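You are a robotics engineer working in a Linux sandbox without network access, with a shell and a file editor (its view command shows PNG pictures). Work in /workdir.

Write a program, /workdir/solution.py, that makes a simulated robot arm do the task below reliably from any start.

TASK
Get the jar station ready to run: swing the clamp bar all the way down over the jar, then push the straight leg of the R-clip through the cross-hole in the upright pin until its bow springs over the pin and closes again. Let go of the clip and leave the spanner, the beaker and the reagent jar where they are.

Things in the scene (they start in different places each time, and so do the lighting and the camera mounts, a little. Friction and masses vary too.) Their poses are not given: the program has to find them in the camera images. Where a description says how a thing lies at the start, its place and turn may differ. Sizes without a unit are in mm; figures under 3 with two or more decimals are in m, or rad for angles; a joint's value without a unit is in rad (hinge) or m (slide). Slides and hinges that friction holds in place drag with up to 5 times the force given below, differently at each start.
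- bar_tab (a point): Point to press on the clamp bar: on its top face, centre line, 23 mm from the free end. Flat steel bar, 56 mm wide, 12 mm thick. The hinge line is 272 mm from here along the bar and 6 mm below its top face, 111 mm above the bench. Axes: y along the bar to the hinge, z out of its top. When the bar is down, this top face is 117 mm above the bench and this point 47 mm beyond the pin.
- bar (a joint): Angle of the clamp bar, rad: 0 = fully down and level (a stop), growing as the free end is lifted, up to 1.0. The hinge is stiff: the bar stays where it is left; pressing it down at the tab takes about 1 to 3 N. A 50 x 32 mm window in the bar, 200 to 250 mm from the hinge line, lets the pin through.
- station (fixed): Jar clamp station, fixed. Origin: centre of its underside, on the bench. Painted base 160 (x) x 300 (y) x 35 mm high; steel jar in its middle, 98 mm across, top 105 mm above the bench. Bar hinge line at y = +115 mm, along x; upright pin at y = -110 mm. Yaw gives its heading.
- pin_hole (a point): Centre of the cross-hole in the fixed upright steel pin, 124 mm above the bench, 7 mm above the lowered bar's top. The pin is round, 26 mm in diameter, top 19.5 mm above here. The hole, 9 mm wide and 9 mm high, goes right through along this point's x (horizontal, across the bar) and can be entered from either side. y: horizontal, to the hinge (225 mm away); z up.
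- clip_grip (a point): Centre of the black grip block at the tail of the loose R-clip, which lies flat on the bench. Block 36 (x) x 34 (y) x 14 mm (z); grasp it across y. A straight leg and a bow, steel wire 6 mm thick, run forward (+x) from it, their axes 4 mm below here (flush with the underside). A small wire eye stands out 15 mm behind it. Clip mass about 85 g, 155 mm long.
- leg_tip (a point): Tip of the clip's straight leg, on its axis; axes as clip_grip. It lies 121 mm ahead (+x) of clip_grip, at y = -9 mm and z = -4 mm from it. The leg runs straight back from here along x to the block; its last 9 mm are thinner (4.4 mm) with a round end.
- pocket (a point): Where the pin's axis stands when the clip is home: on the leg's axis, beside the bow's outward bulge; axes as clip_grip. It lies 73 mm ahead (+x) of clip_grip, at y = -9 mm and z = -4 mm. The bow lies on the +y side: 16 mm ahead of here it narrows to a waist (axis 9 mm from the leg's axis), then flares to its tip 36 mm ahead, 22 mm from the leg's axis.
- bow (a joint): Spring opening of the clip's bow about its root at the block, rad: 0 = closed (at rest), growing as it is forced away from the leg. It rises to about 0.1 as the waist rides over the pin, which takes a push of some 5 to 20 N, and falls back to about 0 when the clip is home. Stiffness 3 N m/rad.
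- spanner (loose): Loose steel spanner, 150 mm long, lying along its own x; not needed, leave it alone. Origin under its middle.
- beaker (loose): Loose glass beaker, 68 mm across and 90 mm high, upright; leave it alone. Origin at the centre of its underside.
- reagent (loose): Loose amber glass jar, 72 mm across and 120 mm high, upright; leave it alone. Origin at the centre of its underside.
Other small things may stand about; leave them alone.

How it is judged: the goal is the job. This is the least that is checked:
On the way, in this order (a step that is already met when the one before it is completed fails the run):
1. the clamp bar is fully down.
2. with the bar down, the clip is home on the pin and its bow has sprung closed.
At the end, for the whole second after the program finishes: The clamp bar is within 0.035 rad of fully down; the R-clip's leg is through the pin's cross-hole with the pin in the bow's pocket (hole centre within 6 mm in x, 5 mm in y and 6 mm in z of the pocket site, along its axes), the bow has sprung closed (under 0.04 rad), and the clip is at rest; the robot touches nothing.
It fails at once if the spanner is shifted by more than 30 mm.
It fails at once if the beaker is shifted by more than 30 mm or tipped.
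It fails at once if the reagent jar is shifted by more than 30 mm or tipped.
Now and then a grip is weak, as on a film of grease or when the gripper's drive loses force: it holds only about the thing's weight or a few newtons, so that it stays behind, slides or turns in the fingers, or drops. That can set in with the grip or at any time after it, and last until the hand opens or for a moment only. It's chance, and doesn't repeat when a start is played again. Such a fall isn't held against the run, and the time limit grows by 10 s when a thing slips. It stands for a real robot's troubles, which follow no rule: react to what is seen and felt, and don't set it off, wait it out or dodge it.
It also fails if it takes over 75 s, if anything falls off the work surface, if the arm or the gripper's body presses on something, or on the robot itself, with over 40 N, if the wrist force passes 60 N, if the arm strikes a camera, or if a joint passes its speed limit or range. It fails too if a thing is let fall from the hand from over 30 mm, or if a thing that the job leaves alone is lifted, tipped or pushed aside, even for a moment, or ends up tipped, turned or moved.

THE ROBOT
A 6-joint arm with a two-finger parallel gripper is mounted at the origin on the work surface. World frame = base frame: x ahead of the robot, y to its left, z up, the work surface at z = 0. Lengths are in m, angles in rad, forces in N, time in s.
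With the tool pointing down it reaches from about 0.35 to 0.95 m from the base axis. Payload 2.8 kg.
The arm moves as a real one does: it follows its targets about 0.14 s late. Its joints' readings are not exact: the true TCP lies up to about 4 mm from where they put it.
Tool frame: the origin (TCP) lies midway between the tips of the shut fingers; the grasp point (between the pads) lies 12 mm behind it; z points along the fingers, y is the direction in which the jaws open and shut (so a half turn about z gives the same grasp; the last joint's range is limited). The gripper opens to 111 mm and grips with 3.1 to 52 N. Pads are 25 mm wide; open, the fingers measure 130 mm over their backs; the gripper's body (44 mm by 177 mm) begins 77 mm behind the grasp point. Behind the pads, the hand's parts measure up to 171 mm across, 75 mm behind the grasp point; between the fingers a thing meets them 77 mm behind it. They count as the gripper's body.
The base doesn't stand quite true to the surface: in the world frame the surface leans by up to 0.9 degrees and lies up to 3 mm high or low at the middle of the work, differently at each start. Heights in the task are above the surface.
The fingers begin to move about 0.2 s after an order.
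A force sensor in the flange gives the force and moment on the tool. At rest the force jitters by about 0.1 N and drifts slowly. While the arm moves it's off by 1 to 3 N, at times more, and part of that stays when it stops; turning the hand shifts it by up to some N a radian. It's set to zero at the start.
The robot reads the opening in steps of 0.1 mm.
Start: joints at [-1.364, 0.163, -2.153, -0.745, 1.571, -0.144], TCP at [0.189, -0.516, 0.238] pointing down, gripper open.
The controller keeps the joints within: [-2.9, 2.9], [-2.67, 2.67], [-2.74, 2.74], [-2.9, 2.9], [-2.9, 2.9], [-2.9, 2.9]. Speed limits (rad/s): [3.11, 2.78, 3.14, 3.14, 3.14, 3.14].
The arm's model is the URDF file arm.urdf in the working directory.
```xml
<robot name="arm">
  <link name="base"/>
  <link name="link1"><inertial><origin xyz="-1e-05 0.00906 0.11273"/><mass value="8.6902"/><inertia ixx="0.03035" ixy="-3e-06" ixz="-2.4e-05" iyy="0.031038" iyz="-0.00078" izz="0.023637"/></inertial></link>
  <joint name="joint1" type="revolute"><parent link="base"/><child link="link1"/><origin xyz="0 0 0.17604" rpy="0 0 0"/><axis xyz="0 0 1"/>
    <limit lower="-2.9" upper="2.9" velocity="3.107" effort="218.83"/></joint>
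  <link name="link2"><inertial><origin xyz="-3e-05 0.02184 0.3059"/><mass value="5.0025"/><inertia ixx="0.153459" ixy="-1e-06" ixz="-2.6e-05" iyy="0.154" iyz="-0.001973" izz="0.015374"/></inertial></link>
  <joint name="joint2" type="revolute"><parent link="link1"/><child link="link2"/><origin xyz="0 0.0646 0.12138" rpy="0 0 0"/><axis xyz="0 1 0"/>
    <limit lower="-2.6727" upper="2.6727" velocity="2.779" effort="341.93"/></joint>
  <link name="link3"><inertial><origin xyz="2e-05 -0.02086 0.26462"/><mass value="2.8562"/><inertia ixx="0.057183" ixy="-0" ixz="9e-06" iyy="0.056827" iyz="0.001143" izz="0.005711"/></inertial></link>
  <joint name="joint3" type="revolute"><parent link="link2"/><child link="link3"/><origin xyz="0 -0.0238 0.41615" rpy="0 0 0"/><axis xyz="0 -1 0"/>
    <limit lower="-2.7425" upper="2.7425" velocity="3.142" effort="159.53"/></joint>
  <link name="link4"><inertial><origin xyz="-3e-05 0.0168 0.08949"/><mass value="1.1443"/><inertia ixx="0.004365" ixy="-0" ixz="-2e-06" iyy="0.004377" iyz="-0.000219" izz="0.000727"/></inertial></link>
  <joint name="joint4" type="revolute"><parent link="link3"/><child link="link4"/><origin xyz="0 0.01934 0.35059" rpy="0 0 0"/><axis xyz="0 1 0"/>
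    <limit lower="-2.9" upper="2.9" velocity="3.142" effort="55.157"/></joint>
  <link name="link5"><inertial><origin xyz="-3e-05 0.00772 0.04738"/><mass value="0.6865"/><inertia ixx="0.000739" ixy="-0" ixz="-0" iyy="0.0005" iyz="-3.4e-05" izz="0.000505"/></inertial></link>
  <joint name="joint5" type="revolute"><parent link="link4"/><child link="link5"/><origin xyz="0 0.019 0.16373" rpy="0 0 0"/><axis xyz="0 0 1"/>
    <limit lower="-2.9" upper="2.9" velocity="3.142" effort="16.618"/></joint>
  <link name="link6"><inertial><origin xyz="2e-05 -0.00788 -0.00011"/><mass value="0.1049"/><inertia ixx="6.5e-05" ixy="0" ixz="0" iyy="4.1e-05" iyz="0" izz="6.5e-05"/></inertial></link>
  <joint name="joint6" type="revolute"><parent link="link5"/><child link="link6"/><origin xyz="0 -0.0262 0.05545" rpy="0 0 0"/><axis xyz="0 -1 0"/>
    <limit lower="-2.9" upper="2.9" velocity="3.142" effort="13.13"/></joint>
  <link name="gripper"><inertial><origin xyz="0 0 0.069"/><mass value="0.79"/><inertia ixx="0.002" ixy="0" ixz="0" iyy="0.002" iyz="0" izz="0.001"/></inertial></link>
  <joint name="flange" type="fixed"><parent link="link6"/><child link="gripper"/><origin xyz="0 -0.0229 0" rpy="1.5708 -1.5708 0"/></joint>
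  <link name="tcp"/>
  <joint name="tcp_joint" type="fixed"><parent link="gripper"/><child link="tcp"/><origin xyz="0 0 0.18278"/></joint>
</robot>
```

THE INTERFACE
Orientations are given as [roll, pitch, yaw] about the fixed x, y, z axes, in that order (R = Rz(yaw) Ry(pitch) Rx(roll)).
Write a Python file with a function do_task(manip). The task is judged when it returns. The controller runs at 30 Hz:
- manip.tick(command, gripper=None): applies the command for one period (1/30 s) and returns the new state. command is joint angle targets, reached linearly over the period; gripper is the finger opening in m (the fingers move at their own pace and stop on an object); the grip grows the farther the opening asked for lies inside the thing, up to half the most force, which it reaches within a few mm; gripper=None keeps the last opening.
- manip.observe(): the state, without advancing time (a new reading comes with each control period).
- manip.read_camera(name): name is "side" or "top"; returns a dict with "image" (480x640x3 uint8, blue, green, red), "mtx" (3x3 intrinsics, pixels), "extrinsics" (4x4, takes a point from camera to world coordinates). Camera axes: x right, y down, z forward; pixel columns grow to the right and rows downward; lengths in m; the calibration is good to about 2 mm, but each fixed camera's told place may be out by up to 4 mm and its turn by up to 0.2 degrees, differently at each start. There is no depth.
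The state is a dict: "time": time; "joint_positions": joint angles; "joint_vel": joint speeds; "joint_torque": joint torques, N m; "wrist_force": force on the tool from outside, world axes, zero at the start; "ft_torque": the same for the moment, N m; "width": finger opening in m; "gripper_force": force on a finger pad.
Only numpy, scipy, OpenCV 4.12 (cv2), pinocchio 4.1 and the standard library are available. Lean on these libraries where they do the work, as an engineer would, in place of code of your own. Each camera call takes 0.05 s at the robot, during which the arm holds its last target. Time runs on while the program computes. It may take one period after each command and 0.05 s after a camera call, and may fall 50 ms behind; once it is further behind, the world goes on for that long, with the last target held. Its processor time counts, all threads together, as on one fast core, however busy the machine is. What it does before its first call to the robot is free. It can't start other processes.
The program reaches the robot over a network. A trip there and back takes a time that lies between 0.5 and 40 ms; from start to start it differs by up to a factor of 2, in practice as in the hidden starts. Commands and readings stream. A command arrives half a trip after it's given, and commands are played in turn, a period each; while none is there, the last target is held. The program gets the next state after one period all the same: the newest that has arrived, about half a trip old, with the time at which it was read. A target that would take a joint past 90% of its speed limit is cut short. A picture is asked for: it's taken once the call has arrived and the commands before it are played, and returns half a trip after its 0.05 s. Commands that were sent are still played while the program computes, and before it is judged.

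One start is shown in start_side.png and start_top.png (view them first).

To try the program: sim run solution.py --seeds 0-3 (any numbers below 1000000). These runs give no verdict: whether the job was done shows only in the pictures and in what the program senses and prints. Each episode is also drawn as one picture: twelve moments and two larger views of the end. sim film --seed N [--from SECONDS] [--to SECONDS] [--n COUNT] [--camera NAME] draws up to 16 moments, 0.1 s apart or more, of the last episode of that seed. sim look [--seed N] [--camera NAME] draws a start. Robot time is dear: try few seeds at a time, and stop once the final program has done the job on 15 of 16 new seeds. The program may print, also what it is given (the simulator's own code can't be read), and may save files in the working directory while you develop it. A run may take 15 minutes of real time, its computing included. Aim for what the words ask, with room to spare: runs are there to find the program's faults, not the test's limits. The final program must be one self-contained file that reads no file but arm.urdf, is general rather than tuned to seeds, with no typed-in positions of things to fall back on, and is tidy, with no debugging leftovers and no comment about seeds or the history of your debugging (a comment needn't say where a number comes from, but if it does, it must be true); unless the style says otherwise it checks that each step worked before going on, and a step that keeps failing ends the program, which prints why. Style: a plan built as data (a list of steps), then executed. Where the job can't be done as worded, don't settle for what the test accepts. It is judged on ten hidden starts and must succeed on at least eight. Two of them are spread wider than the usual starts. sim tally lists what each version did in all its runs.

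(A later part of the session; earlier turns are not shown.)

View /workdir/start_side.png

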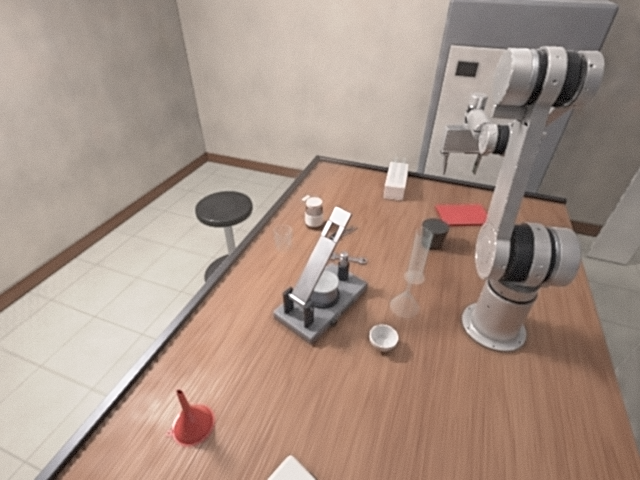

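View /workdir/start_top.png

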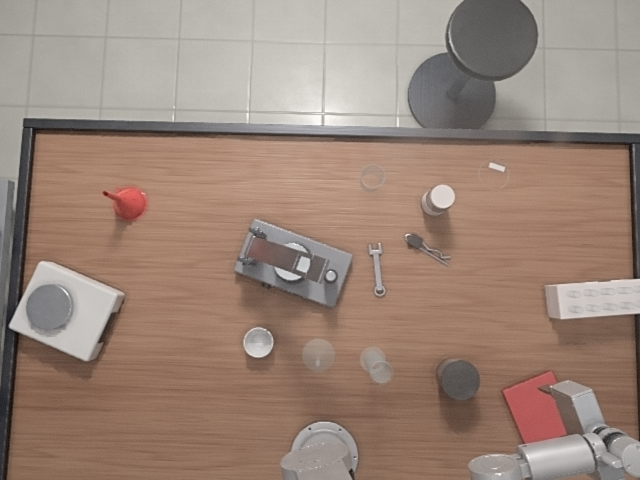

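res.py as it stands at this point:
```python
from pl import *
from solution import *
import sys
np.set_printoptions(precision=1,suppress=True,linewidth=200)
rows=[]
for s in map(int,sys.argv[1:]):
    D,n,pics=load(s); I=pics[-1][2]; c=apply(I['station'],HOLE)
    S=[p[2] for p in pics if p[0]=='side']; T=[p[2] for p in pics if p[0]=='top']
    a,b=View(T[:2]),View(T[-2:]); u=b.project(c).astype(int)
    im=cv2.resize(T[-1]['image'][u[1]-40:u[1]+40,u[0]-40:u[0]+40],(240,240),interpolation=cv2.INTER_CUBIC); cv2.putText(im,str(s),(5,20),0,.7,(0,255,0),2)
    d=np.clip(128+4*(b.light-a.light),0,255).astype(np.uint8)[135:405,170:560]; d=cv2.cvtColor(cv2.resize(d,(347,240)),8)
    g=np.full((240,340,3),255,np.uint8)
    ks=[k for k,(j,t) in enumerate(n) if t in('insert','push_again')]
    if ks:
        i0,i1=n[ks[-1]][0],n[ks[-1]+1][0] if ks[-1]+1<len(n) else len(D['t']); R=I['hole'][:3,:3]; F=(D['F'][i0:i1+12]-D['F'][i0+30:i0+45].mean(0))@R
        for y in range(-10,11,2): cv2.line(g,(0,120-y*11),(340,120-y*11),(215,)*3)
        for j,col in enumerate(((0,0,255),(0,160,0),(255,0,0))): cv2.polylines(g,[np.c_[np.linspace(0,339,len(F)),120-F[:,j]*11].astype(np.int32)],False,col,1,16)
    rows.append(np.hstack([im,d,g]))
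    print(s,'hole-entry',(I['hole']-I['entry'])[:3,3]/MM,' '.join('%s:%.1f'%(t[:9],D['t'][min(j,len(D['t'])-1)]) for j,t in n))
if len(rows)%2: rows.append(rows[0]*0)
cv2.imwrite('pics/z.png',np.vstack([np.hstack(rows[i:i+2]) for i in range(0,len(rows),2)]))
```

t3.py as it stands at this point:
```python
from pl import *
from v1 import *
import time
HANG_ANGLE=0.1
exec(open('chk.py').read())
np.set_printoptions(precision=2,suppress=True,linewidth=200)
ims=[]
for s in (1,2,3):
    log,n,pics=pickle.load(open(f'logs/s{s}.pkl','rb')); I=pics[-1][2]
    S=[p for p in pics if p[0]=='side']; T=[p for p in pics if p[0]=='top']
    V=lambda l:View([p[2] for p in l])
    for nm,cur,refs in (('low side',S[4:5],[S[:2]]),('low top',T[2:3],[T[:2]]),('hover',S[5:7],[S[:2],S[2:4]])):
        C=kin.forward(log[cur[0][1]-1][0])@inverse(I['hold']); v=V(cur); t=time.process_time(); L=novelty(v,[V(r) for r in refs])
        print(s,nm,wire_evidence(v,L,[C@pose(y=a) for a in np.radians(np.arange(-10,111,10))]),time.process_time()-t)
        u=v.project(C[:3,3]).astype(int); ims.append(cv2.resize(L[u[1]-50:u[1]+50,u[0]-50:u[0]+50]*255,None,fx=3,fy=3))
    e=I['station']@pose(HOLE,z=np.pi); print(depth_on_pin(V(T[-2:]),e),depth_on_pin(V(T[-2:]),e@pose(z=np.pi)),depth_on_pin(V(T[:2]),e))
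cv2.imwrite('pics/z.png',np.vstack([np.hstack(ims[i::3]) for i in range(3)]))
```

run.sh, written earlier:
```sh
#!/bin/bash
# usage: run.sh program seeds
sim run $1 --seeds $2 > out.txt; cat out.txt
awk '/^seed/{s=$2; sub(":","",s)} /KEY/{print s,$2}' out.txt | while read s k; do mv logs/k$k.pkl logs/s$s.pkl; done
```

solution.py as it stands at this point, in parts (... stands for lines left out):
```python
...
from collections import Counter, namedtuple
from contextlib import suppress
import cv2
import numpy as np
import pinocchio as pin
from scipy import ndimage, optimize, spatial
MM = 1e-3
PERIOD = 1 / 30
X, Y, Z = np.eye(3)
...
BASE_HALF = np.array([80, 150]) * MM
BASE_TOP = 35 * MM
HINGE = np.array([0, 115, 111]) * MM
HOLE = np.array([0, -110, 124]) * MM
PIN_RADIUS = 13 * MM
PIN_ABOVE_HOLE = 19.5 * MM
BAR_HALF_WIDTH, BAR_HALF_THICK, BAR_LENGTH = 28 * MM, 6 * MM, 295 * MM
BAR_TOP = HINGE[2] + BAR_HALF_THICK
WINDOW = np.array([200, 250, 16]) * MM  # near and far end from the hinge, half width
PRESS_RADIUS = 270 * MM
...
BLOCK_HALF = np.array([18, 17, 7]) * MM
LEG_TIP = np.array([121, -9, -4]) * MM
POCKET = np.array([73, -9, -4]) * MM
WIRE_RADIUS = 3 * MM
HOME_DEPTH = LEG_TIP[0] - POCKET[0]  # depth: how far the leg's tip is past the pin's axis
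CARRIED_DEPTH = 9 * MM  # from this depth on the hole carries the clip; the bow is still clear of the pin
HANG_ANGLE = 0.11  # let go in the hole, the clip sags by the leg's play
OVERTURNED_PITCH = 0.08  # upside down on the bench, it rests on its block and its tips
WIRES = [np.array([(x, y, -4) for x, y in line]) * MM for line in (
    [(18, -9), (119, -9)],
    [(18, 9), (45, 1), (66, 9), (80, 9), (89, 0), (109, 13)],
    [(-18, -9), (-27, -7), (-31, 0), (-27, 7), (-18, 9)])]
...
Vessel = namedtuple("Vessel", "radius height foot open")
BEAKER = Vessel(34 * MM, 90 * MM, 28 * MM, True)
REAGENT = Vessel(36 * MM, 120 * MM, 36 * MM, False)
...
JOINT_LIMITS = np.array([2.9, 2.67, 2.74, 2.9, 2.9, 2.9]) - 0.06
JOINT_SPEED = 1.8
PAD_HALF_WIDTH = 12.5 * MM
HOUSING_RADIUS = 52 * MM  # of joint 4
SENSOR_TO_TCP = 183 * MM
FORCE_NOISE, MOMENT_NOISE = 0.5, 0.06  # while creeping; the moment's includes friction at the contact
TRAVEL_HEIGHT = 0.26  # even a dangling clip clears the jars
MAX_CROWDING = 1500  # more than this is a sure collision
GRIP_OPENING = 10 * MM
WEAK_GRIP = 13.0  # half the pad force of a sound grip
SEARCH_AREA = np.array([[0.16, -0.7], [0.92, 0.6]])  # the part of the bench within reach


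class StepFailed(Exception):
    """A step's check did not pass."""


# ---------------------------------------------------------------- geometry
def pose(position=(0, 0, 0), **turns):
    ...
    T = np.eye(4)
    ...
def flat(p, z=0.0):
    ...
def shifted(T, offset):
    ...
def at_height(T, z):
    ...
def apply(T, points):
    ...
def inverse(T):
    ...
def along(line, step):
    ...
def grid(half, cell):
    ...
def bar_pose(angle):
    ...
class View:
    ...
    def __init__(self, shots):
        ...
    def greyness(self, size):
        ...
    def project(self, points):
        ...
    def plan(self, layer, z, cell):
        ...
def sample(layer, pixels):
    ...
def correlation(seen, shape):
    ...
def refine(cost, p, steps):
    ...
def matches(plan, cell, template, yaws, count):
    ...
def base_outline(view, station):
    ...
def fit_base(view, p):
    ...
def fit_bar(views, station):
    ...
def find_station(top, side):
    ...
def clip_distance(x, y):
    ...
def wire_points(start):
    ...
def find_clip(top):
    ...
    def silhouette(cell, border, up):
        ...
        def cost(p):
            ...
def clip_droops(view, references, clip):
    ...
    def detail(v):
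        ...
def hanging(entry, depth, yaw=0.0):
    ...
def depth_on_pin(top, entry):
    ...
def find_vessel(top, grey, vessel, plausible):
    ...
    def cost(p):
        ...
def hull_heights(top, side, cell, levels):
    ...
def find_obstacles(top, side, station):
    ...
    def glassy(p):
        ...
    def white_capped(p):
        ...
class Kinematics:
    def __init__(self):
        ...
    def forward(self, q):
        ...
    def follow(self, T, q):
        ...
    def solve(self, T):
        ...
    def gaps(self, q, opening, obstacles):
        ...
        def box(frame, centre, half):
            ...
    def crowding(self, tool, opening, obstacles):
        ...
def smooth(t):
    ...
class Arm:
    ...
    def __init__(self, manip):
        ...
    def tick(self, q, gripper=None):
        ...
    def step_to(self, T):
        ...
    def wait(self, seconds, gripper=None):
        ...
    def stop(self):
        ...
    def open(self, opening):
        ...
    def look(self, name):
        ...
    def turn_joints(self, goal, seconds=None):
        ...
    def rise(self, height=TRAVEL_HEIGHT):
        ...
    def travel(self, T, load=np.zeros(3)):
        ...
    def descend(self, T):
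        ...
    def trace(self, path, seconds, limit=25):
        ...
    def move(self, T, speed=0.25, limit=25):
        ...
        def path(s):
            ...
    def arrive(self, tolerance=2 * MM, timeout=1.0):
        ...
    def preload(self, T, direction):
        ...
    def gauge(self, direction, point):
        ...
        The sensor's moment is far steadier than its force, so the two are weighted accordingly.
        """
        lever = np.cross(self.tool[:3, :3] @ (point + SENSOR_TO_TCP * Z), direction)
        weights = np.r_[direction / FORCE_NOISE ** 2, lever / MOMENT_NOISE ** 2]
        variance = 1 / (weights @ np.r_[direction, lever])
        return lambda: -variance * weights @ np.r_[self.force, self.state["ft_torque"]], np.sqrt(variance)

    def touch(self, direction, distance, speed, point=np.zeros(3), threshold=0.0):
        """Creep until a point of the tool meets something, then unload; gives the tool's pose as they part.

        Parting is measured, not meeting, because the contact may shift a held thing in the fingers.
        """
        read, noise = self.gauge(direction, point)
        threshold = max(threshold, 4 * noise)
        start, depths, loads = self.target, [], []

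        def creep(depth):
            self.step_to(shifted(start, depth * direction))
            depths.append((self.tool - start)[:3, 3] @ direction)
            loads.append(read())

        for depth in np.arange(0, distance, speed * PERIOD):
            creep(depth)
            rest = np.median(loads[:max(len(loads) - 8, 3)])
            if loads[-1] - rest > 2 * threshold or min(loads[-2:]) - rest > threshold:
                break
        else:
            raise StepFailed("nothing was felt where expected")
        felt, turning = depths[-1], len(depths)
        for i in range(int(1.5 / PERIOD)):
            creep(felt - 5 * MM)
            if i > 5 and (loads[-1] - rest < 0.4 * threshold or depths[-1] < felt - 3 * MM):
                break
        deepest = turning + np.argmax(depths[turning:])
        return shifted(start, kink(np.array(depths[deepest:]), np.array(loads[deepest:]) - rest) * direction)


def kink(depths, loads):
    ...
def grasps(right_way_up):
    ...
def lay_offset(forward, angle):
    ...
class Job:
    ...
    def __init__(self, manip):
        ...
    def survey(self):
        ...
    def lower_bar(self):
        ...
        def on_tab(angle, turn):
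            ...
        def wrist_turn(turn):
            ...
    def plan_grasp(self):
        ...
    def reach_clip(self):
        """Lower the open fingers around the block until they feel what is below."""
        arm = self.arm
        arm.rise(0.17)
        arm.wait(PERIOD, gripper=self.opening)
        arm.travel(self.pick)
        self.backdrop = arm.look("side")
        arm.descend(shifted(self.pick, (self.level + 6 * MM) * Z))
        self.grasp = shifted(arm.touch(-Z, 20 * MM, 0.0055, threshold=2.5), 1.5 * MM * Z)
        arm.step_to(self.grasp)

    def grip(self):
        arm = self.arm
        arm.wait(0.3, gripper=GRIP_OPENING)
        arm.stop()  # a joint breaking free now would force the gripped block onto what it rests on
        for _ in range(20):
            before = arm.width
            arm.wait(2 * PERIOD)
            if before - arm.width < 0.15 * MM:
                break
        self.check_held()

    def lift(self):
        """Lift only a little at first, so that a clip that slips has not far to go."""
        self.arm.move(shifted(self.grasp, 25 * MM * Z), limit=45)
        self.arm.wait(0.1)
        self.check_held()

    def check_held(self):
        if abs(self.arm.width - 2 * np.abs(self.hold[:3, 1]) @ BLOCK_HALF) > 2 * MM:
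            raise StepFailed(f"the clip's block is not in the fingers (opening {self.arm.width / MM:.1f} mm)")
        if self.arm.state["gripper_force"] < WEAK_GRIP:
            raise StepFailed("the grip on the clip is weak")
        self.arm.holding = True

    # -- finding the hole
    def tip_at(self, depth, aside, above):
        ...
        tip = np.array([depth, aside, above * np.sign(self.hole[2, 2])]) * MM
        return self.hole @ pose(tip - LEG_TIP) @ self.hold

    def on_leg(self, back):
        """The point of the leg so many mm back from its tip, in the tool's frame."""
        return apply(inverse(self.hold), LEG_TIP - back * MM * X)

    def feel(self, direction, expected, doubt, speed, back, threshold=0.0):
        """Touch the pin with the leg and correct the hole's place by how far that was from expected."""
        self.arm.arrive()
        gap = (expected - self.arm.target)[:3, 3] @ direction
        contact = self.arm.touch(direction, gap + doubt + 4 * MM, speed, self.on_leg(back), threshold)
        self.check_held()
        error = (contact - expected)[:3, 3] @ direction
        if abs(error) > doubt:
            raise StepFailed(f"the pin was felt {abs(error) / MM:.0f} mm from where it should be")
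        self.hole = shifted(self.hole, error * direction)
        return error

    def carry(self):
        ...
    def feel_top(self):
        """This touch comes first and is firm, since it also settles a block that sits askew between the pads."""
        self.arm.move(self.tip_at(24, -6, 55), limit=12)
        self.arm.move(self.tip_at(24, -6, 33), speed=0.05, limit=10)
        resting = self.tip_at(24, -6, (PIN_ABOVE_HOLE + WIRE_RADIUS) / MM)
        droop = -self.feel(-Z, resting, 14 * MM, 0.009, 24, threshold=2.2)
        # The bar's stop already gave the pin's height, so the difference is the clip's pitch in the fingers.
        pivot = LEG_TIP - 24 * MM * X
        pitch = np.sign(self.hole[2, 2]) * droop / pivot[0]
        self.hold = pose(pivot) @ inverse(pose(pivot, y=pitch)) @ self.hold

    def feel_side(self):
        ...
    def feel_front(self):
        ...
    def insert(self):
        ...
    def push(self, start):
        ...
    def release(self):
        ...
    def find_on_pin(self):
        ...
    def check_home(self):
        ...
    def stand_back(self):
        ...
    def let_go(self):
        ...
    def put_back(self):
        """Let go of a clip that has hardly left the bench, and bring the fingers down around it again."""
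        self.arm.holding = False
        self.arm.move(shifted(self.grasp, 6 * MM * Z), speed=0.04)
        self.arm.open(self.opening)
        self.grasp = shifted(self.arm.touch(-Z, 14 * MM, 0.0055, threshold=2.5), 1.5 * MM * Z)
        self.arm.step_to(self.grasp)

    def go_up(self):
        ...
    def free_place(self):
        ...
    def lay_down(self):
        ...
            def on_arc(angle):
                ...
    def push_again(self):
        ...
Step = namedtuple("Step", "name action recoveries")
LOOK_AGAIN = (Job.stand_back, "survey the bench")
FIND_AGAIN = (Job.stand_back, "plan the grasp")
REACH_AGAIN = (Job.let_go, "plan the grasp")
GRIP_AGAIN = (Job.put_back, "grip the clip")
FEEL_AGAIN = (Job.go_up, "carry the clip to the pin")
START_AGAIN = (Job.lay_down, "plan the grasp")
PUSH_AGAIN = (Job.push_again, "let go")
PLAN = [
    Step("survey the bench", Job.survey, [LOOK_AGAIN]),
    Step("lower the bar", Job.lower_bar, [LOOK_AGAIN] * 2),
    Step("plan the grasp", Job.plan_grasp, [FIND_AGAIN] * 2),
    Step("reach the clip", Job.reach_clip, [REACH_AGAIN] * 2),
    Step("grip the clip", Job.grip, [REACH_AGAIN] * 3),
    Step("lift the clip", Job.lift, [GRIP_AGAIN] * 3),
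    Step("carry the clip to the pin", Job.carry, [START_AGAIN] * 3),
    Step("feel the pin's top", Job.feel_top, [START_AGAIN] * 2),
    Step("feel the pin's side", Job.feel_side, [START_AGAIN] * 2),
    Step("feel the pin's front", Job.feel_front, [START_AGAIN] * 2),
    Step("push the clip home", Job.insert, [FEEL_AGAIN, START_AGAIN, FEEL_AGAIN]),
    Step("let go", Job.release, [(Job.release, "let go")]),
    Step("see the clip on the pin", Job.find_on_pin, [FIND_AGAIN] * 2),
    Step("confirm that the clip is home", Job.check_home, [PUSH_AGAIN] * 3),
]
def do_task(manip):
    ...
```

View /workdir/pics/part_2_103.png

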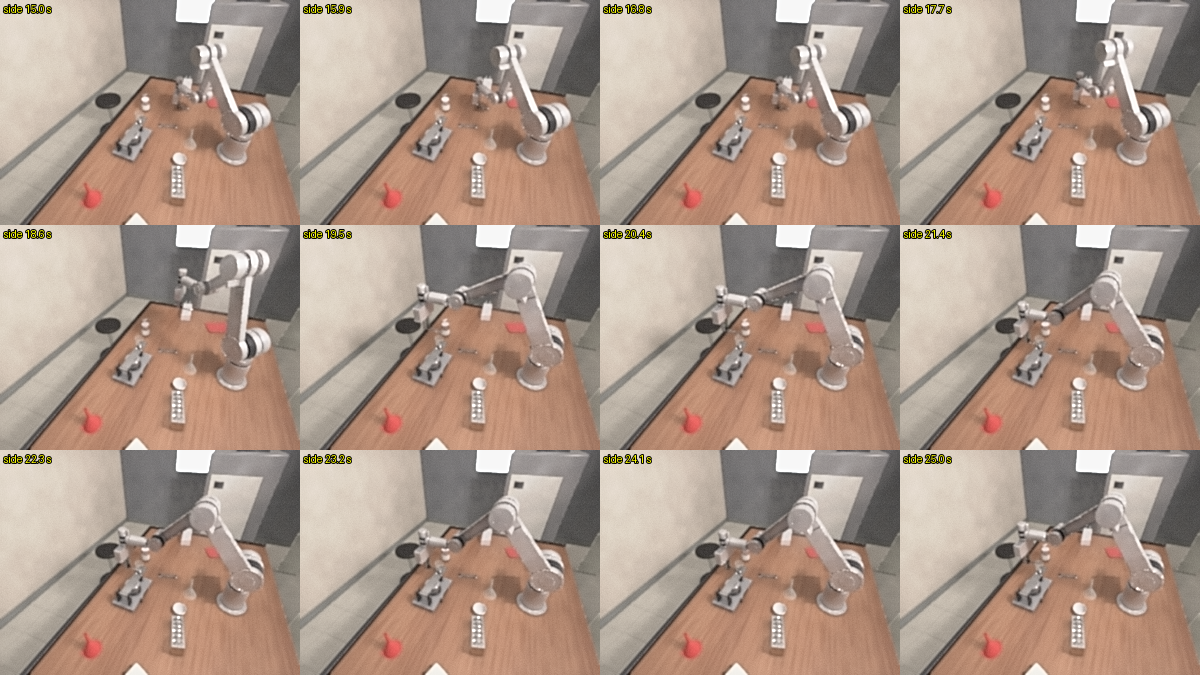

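```bash
cd /workdir && cp pics/film_63_10[0-5].png /tmp/; ./run.sh dev.py 103 | grep -v -e KEY -e drawn -e printed; python3 res.py 103; cat pl.py
```

```text
seed 103: ran (40.43 s, 0.53 s of it while the program computed)
  peaks (forces smoothed over 0.04 s; joint_speed as a share of its limit): {'wrist_N': 26.12, 'joint_speed': 0.41}
       lean -0 open 80 far 1 up 1 level -2.0 [ 0.465 -0.389]
      feel_top 4.9  feel_side -9.4  feel_front -3.3Done: the bar is down and the clip is home (seen 2 mm from it).
1 run
103 hole-entry [ 2.9 -9.5 -6.9] survey:0.6 lower_bar:0.6 plan_gras:9.2 reach_cli:9.2 grip:16.1 lift:16.9 carry:17.3 feel_top:19.9 feel_side:23.3 feel_fron:26.3 insert:29.3 release:35.3 find_on_p:35.9 check_hom:38.7
import pickle,sys,numpy as np,cv2
from solution import Kinematics
kin=Kinematics()
def load(s):
    log,notes,pics=pickle.load(open(f'logs/s{s}.pkl','rb'))
    D=dict(t=np.array([l[2]['time'] for l in log]),F=np.array([l[2]['wrist_force'] for l in log]),M=np.array([l[2]['ft_torque'] for l in log]),
      c=np.array([kin.forward(l[0])[:3,3] for l in log])*1e3,p=np.array([kin.forward(l[2]['joint_positions'])[:3,3] for l in log])*1e3,
      w=np.array([l[2]['width'] for l in log])*1e3,g=np.array([l[2]['gripper_force'] for l in log]))
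    return D,notes,pics
def plot(s,a=0,b=99,out='pics/z.png'):
    D,notes,_=load(s); k=(D['t']>a)&(D['t']<b); t=D['t'][k]; W,H=1900,260
    px=lambda x:((x-t[0])/(t[-1]-t[0])*(W-60)+55); rows=[]
    for nm,Y in (('F',D['F']),('M',D['M']),('c-p',np.clip(D['c']-D['p'],-3,3)),('w,g',np.c_[D['w'],D['g']])):
        Y=Y[k]; lo,hi=Y.min(),Y.max()+1e-6; im=np.full((H,W,3),255,np.uint8); py=lambda y:H-10-(y-lo)/(hi-lo)*(H-25)
        st=10**np.floor(np.log10((hi-lo)/3)); st*=1 if (hi-lo)/st<9 else 2 if (hi-lo)/st<18 else 5
        for y in np.arange(np.ceil(lo/st)*st,hi,st): cv2.line(im,(50,int(py(y))),(W,int(py(y))),(220,)*3); cv2.putText(im,'%.3g'%round(y,5),(0,int(py(y))+4),0,.45,0)
        for x in np.arange(np.ceil(t[0]),t[-1]): cv2.line(im,(int(px(x)),0),(int(px(x)),H),(230,)*3); cv2.putText(im,'%d'%x,(int(px(x)),H-1),0,.4,0)
        for j,c in zip(range(Y.shape[1]),((0,0,255),(0,160,0),(255,0,0))): cv2.polylines(im,[np.c_[px(t),py(Y[:,j])].astype(np.int32)],False,c,1,16)
        for i,n in notes:
            tt=D['t'][min(i,len(D['t'])-1)]
            if a<tt<b: cv2.line(im,(int(px(tt)),0),(int(px(tt)),H),(120,)*3); cv2.putText(im,n,(int(px(tt)),12),0,.45,0)
        cv2.putText(im,nm,(60,30),0,.6,0); rows.append(im)
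    cv2.imwrite(out,np.vstack(rows))
if __name__=='__main__': plot(sys.argv[1],*map(float,sys.argv[2:4]),*sys.argv[4:])
```

```bash
cd /workdir && cat > t3.py <<'E'
from pl import *
from solution import *
ims=[]
for s in (103,16,27,13,26,28,29,30,31,32,33,12):
    log,notes,pics=pickle.load(open(f'logs/s{s}.pkl','rb')); info=pics[-1][2]
    i=[k for k,(n,nm) in enumerate(notes) if nm=='feel_top'][0]; a,b=notes[i][0],notes[i+1][0]
    pt=apply(inverse(info['hold']),LEG_TIP-.024*X); T=[kin.forward(l[2]['joint_positions']) for l in log[a:b]]
    lever=np.cross(T[-1][:3,:3]@(pt+SENSOR_TO_TCP*Z),-Z); w=np.r_[-Z/.25,lever/.0036]; var=1/(w@np.r_[-Z,lever])
    L=np.array([-var*w@np.r_[l[2]['wrist_force'],l[2]['ft_torque']] for l in log[a:b]]); z=np.array([t[2,3] for t in T])*1e3
    k=z<z.min()+16; L-=np.median(L[k][:15])
    im=np.full((260,400,3),255,np.uint8)
    for f in range(-2,8): cv2.line(im,(0,200-f*25),(400,200-f*25),(0,0,0) if f==0 else (220,)*3)
    cv2.polylines(im,[np.c_[380-(z[k]-z.min())*22,200-L[k]*25].astype(np.int32)],False,(255,0,0),1,16); cv2.putText(im,str(s),(3,20),0,.6,0); ims.append(im)
cv2.imwrite('pics/y.png',np.vstack([np.hstack(ims[i:i+4]) for i in (0,4,8)]))
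E
python3 t3.py
```

View /workdir/pics/y.png

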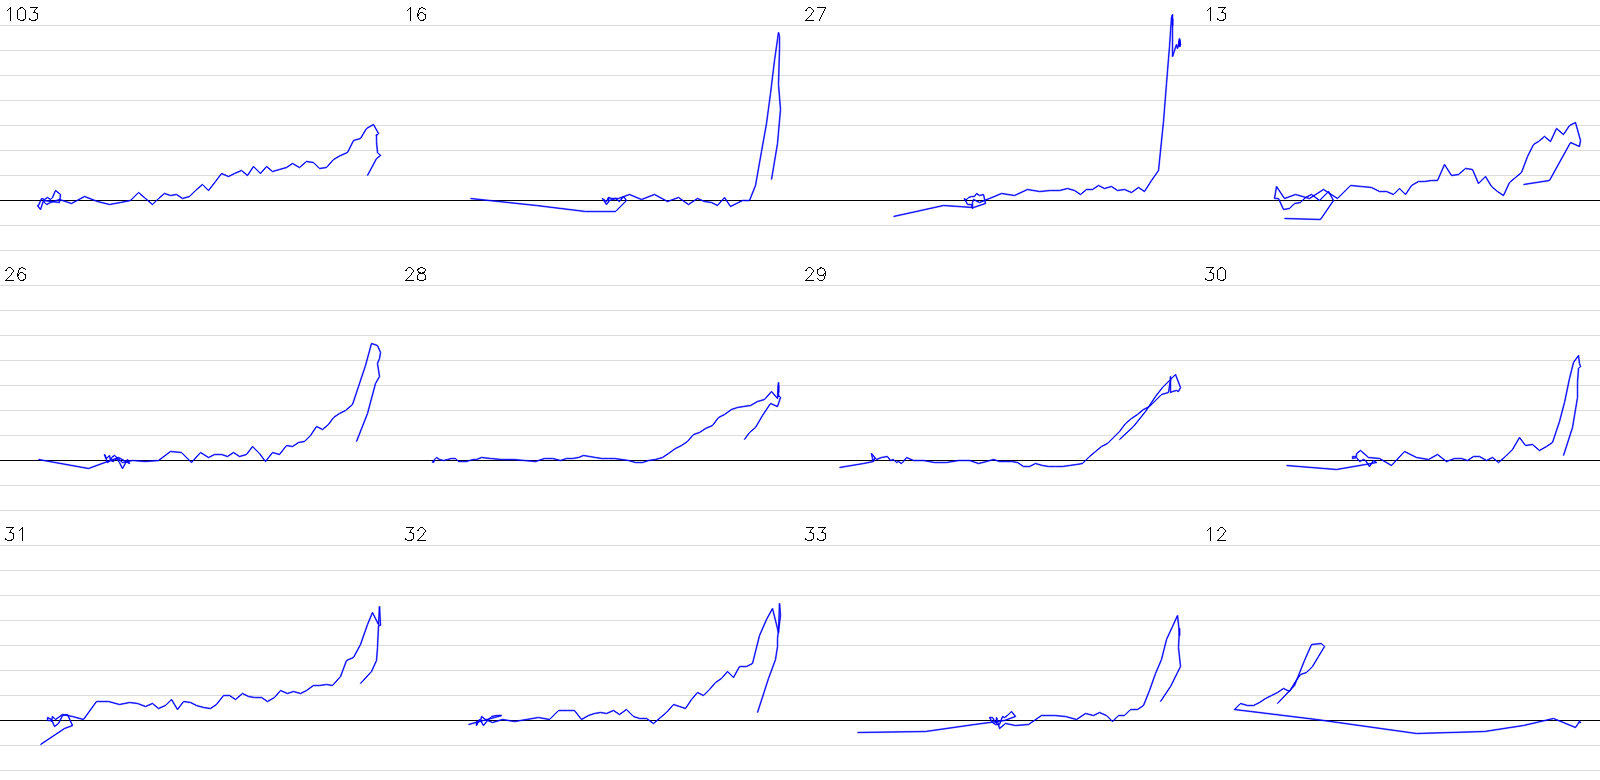

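```bash
cd /workdir && python3 - <<'E'
s=open('solution.py').read()
def rep(a,b):
    global s
    assert s.count(a)==1,a
    s=s.replace(a,b)
rep("def touch(self, direction, distance, speed, point=np.zeros(3), threshold=0.0):","def touch(self, direction, distance, speed, point=np.zeros(3), threshold=0.0, overdue=np.inf):")
rep('''        Parting is measured, not meeting, because the contact may shift a held thing in the fingers.
''','''        Parting is measured, not meeting, because the contact may shift a held thing in the fingers.
        Beyond the overdue distance, the steady load of a thing that keeps giving way counts as a contact too.
''')
rep('''                break
        else:
            raise StepFailed("nothing was felt''','''                break
            if depth > overdue and np.median(loads[-8:]) - np.median(loads[:20]) > PIVOT_LOAD:
                rest, threshold = np.median(loads[:20]), PIVOT_LOAD
                break
        else:
            raise StepFailed("nothing was felt''')
rep("WEAK_GRIP = 13.0  # half the pad force of a sound grip\n","WEAK_GRIP = 13.0  # half the pad force of a sound grip\nPIVOT_LOAD = 0.8  # it takes more than this on the leg to turn the clip in a sound grip\n")
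rep("def feel(self, direction, expected, doubt, speed, back, threshold=0.0):","def feel(self, direction, expected, doubt, speed, back, threshold=0.0, give=np.inf):")
rep("speed, self.on_leg(back), threshold)","speed, self.on_leg(back), threshold, gap + give)")
rep("0.009, 24, threshold=2.2)","0.009, 24, threshold=2.2, give=7 * MM)")
rep('''    def check_held(self):
        if abs(self.arm.width - 2 * np.abs(self.hold[:3, 1]) @ BLOCK_HALF) > 2 * MM:
''','''    def block_in_fingers(self):
        return abs(self.arm.width - 2 * np.abs(self.hold[:3, 1]) @ BLOCK_HALF) < 2 * MM

    def check_held(self):
        if not self.block_in_fingers():
''')
old=s[s.index("        self.arm.holding = False\n        self.arm.move(shifted(self.grasp, 6"):s.index("    def go_up")]
rep(old,'''        arm, low = self.arm, shifted(self.grasp, 6 * MM * Z)
        arm.holding = False
        arm.stop()
        arm.wait(0.3)
        if self.block_in_fingers():
            arm.move(low, speed=0.04)
        arm.open(self.opening)
        arm.move(low, speed=0.04)
        self.feel_bench(14 * MM)

''')
rep('''        self.grasp = shifted(arm.touch(-Z, 20 * MM, 0.0055, threshold=2.5), 1.5 * MM * Z)
        arm.step_to(self.grasp)
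''','''        self.feel_bench(20 * MM)

    def feel_bench(self, distance):
        self.grasp = shifted(self.arm.touch(-Z, distance, 0.0055, threshold=2.5), 1.5 * MM * Z)
        self.arm.step_to(self.grasp)
''')
open('solution.py','w').write(s)
E
awk 'length>120' solution.py; cat mk.sh
```

```text
mk () 
{ 
    cat solution.py wrap.py > $1;
    cat >> $1 <<E

def FAULT(m):
    st=m.__dict__.setdefault('fs',[0])
    if st[0]==0 and m.step=='$2' and len(m.log)-m.t0>$3: st[0]=1; m.fw=m.log[-1][2]['width']; print('  FAULT at',round(m.log[-1][2]['time'],1))
    if st[0]==1 and m.g>0.04: st[0]=2
    return m.fw+$4 if st[0]==1 else m.g
E

}
```

```bash
cd /workdir && cat solution.py wrap.py | sed 's/give=7 \* MM/give=2 * MM/; s/threshold=2.2, give/threshold=9, give/' > f2.py; cat >> f2.py <<'E'

def FAULT(m):
    st=m.__dict__.setdefault('fs',[0])
    if st[0]==0 and m.step=='lift' and len(m.log)-m.t0>5: st[0]=1; m.n=len(m.log); print('  FAULT at',round(m.log[-1][2]['time'],1))
    if st[0]==1 and len(m.log)-m.n>7: st[0]=2
    return 0.0365 if st[0]==1 else m.g
E
./run.sh f2.py 103 | grep -v -e KEY -e drawn -e printed; python3 res.py 103; sim tally | tail -2; python3 pl.py 103 15 30 pics/y.png
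```

View /workdir/pics/y.png

```text
seed 103: ran (50.48 s, 0.68 s of it while the program computed)
  peaks (forces smoothed over 0.04 s; joint_speed as a share of its limit): {'wrist_N': 26.16, 'joint_speed': 0.42}
       lean -0 open 80 far 1 up 1 level -2.0 [ 0.465 -0.389]
      FAULT at 16.9
    17.2 s: could not carry the clip to the pin: the grip on the clip has gone weak
       lean 0 open 80 far 1 up 1 level -2.0 [ 0.467 -0.378]
      feel_top 0.5  feel_side -1.1  feel_front -3.2Done: the bar is down and the clip is home (seen 3 mm from it).
1 run
103 hole-entry [ 3.2 -1.2 -2.4] survey:0.5 lower_bar:0.5 plan_gras:9.0 reach_cli:9.0 grip:16.0 lift:16.7 carry:17.1 lay_down:17.2 plan_gras:20.4 reach_cli:20.4 grip:26.1 lift:26.8 carry:27.3 feel_top:29.8 feel_side:32.9 feel_fron:36.2 insert:39.3 release:45.2 find_on_p:45.8 check_hom:48.6
version 17, f2.py: 1 runs, on seeds 103; peak wrist force 26 N, highest fall 17 mm, largest shift of a thing to be left alone 0 mm
The program as it stands hasn't run.
```

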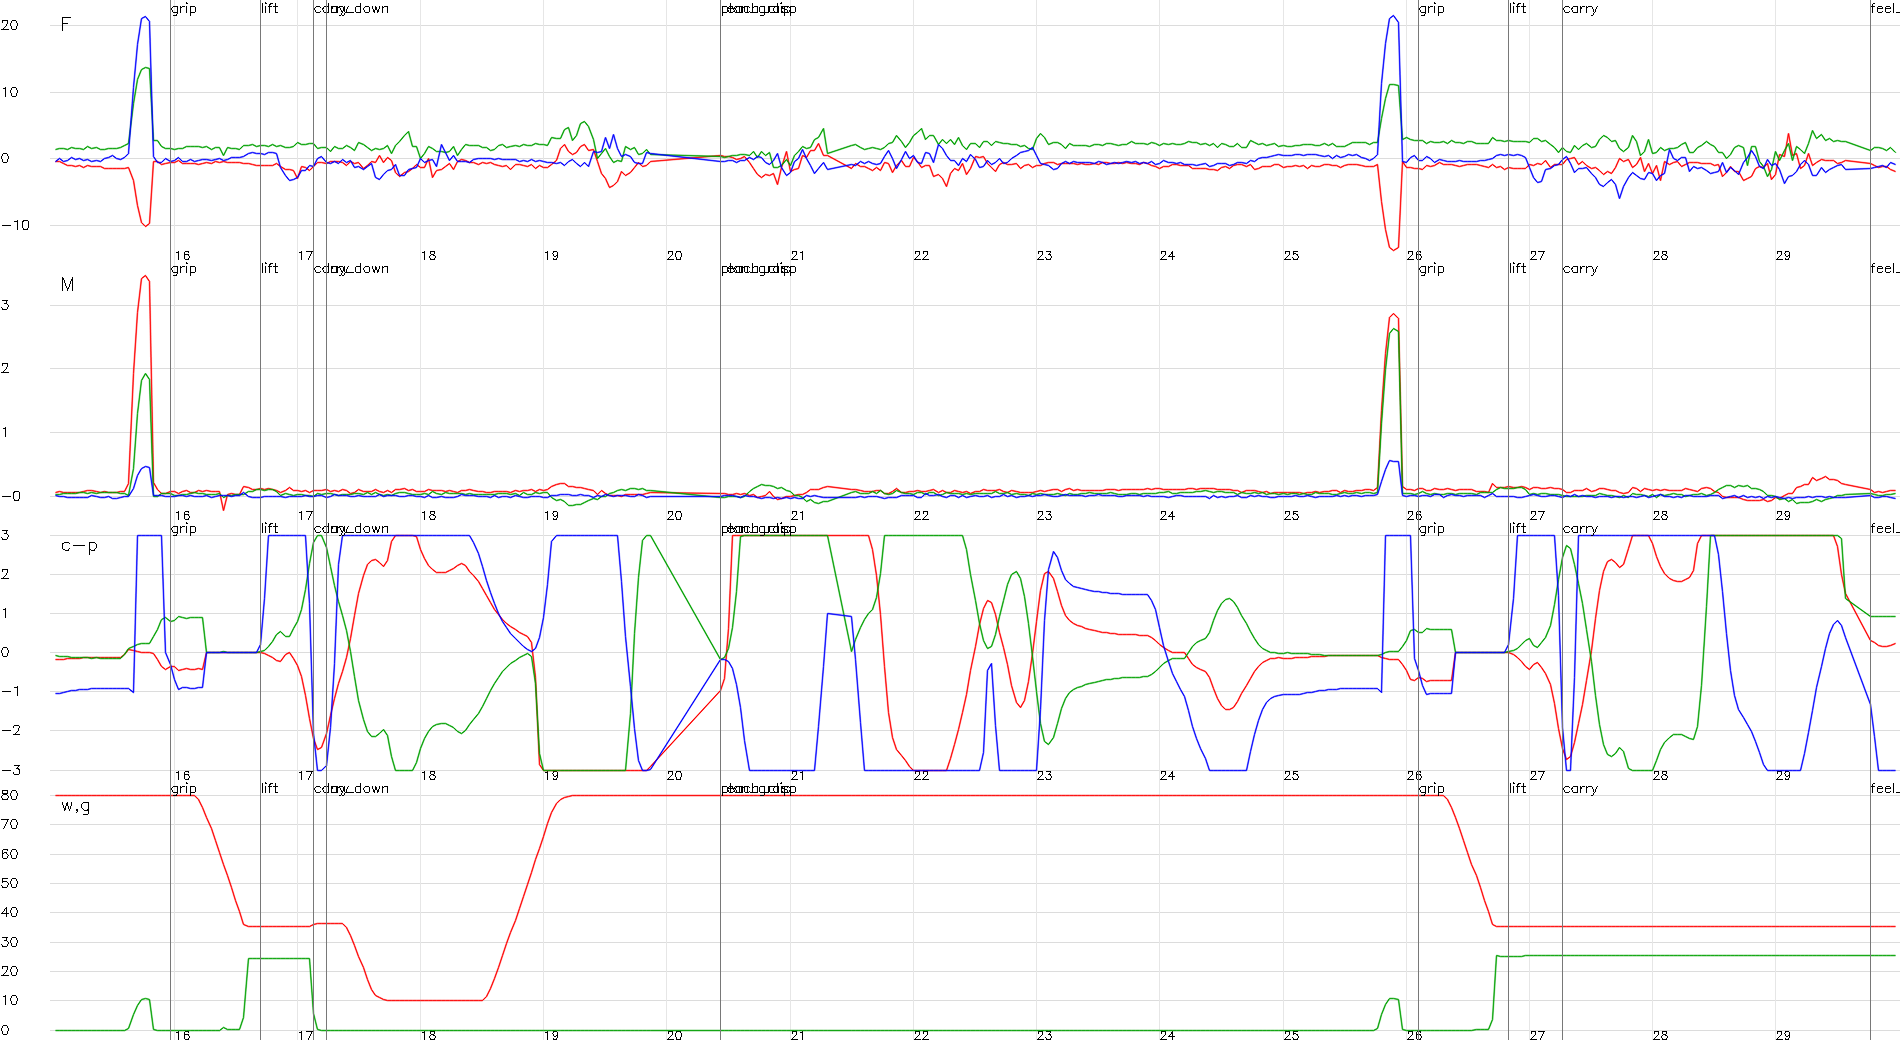

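```bash
cd /workdir && sed -i 's/len(m.log)-m.t0>5: st/len(m.log)-m.t0>=0: st/' f2.py; ./run.sh f2.py 103 | grep -v -e KEY -e drawn -e printed; python3 res.py 103; sim tally | tail -2; python3 - <<'E'
from pl import *
for s in (103,16,27,13,26,28,29,30,31,32,33,12,10,14,17,18,19,20,21):
    D,n,_=load(s); f=lambda nm:[i for i,x in n if x==nm][-1]
    print(s,D['w'][f('carry')].round(1),D['w'][f('feel_side')].round(1),D['w'][f('release')-1].round(1),end=' | ')
E
```

```text
seed 103: ran (43.42 s, 0.42 s of it while the program computed)
  peaks (forces smoothed over 0.04 s; joint_speed as a share of its limit): {'wrist_N': 37.99, 'joint_speed': 0.41}
       lean -0 open 80 far 1 up 1 level -2.0 [ 0.465 -0.389]
      FAULT at 16.7
    17.1 s: could not lift the clip: the grip on the clip has gone weak
      feel_top -0.3  feel_side -16.2  feel_front -2.8Done: the bar is down and the clip is home (seen 1 mm from it).
1 run
103 hole-entry [  2.2 -16.3  -1.7] survey:0.6 lower_bar:0.6 plan_gras:9.1 reach_cli:9.1 grip:16.0 lift:16.8 put_back:17.1 grip:20.1 lift:20.8 carry:21.2 feel_top:23.8 feel_side:27.1 feel_fron:29.2 insert:32.2 release:38.2 find_on_p:38.9 check_hom:41.6
version 18, f2.py: 1 runs, on seeds 103; peak wrist force 38 N, highest fall 2 mm, largest shift of a thing to be left alone 0 mm
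The program as it stands hasn't run.
103 34.7 34.6 34.3 | 16 35.5 35.5 35.5 | 27 35.7 35.7 35.7 | 13 33.7 33.7 33.7 | 26 33.9 33.8 33.8 | 28 33.9 33.8 33.8 | 29 33.6 33.6 33.6 | 30 33.8 33.8 33.8 | 31 34.3 33.8 33.8 | 32 34.0 33.8 33.8 | 33 33.8 33.8 33.8 | 12 33.8 33.8 33.7 | 10 33.6 33.6 33.6 | 14 33.7 33.7 33.7 | 17 33.8 33.8 33.8 | 18 33.8 33.8 33.8 | 19 33.8 33.8 33.8 | 20 33.9 33.9 33.8 | 21 33.7 33.7 33.7 |
```

```bash
cd /workdir && python3 pl.py 103 15 22 pics/y.png
```

View /workdir/pics/y.png

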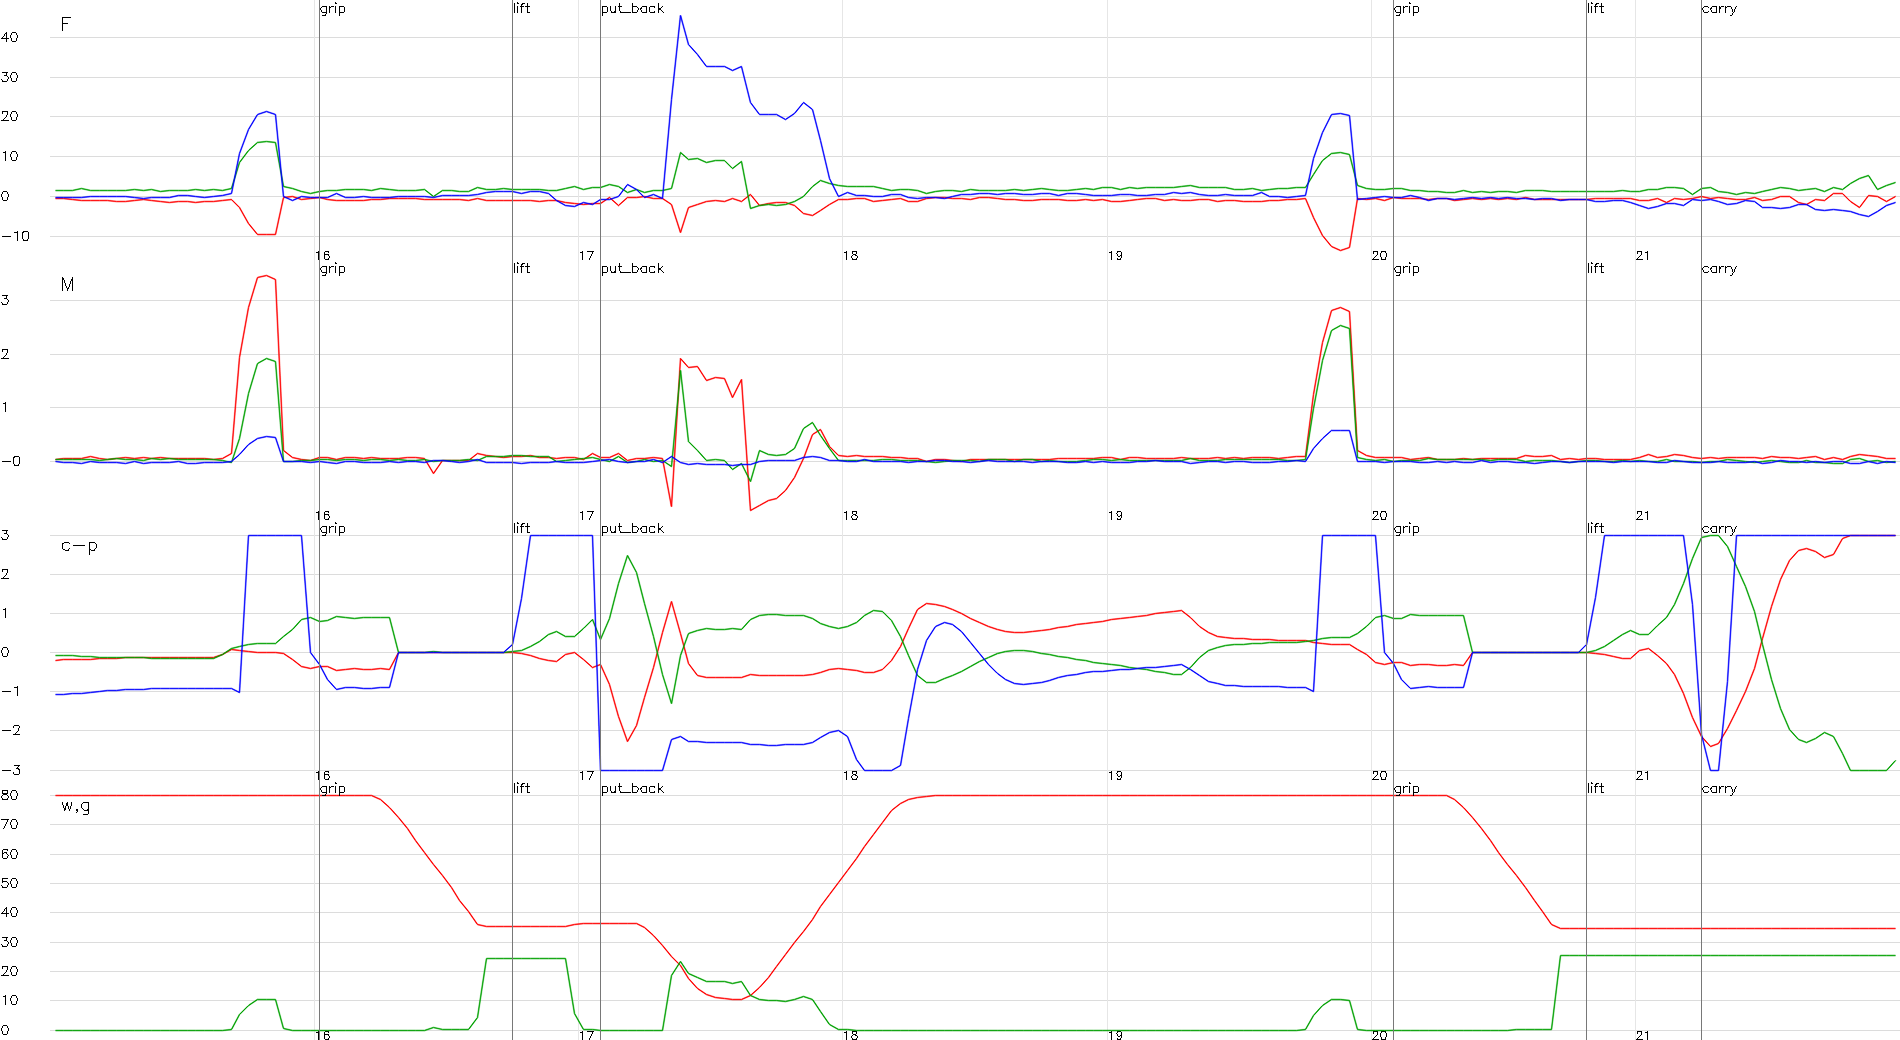

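```bash
cd /workdir && python3 - <<'E'
s=open('solution.py').read()
def rep(a,b):
    global s
    assert s.count(a)==1,a
    s=s.replace(a,b)
rep(s[s.index("        arm, low = self.arm, shifted(self.grasp, 6"):s.index("        self.feel_bench(14 * MM)")],
'''        arm = self.arm
        arm.holding = False
        arm.move(shifted(self.grasp, 15 * MM * Z), speed=0.03)  # fingers that have shut on nothing clear the block
        arm.open(self.opening)
        arm.move(shifted(self.grasp, 6 * MM * Z), speed=0.03)
''')
rep('''    def block_in_fingers(self):
        return abs(self.arm.width - 2 * np.abs(self.hold[:3, 1]) @ BLOCK_HALF) < 2 * MM

    def check_held(self):
        if not self.block_in_fingers():
''','''    def check_held(self):
        if abs(self.arm.width - 2 * np.abs(self.hold[:3, 1]) @ BLOCK_HALF) > 2 * MM:
''')
open('solution.py','w').write(s)
E
awk 'length>120' solution.py; (cat solution.py wrap.py; sed -n '/^def FAULT/,$p' f2.py) > f3.py; ./run.sh f3.py 103 | grep -v -e KEY -e drawn -e printed; sim tally | tail -2
```

```text
seed 103: ran (44.38 s, 0.68 s of it while the program computed)
  peaks (forces smoothed over 0.04 s; joint_speed as a share of its limit): {'wrist_N': 26.21, 'joint_speed': 0.41}
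       lean -0 open 80 far 1 up 1 level -2.0 [ 0.465 -0.389]
      FAULT at 17.0
    17.3 s: could not lift the clip: the grip on the clip has gone weak
      feel_top 4.3  feel_side -10.2  feel_front -3.1Done: the bar is down and the clip is home (seen 2 mm from it).
1 run
version 19, f3.py: 1 runs, on seeds 103; peak wrist force 26 N, highest fall 1 mm, largest shift of a thing to be left alone 0 mm
The program as it stands hasn't run.
```

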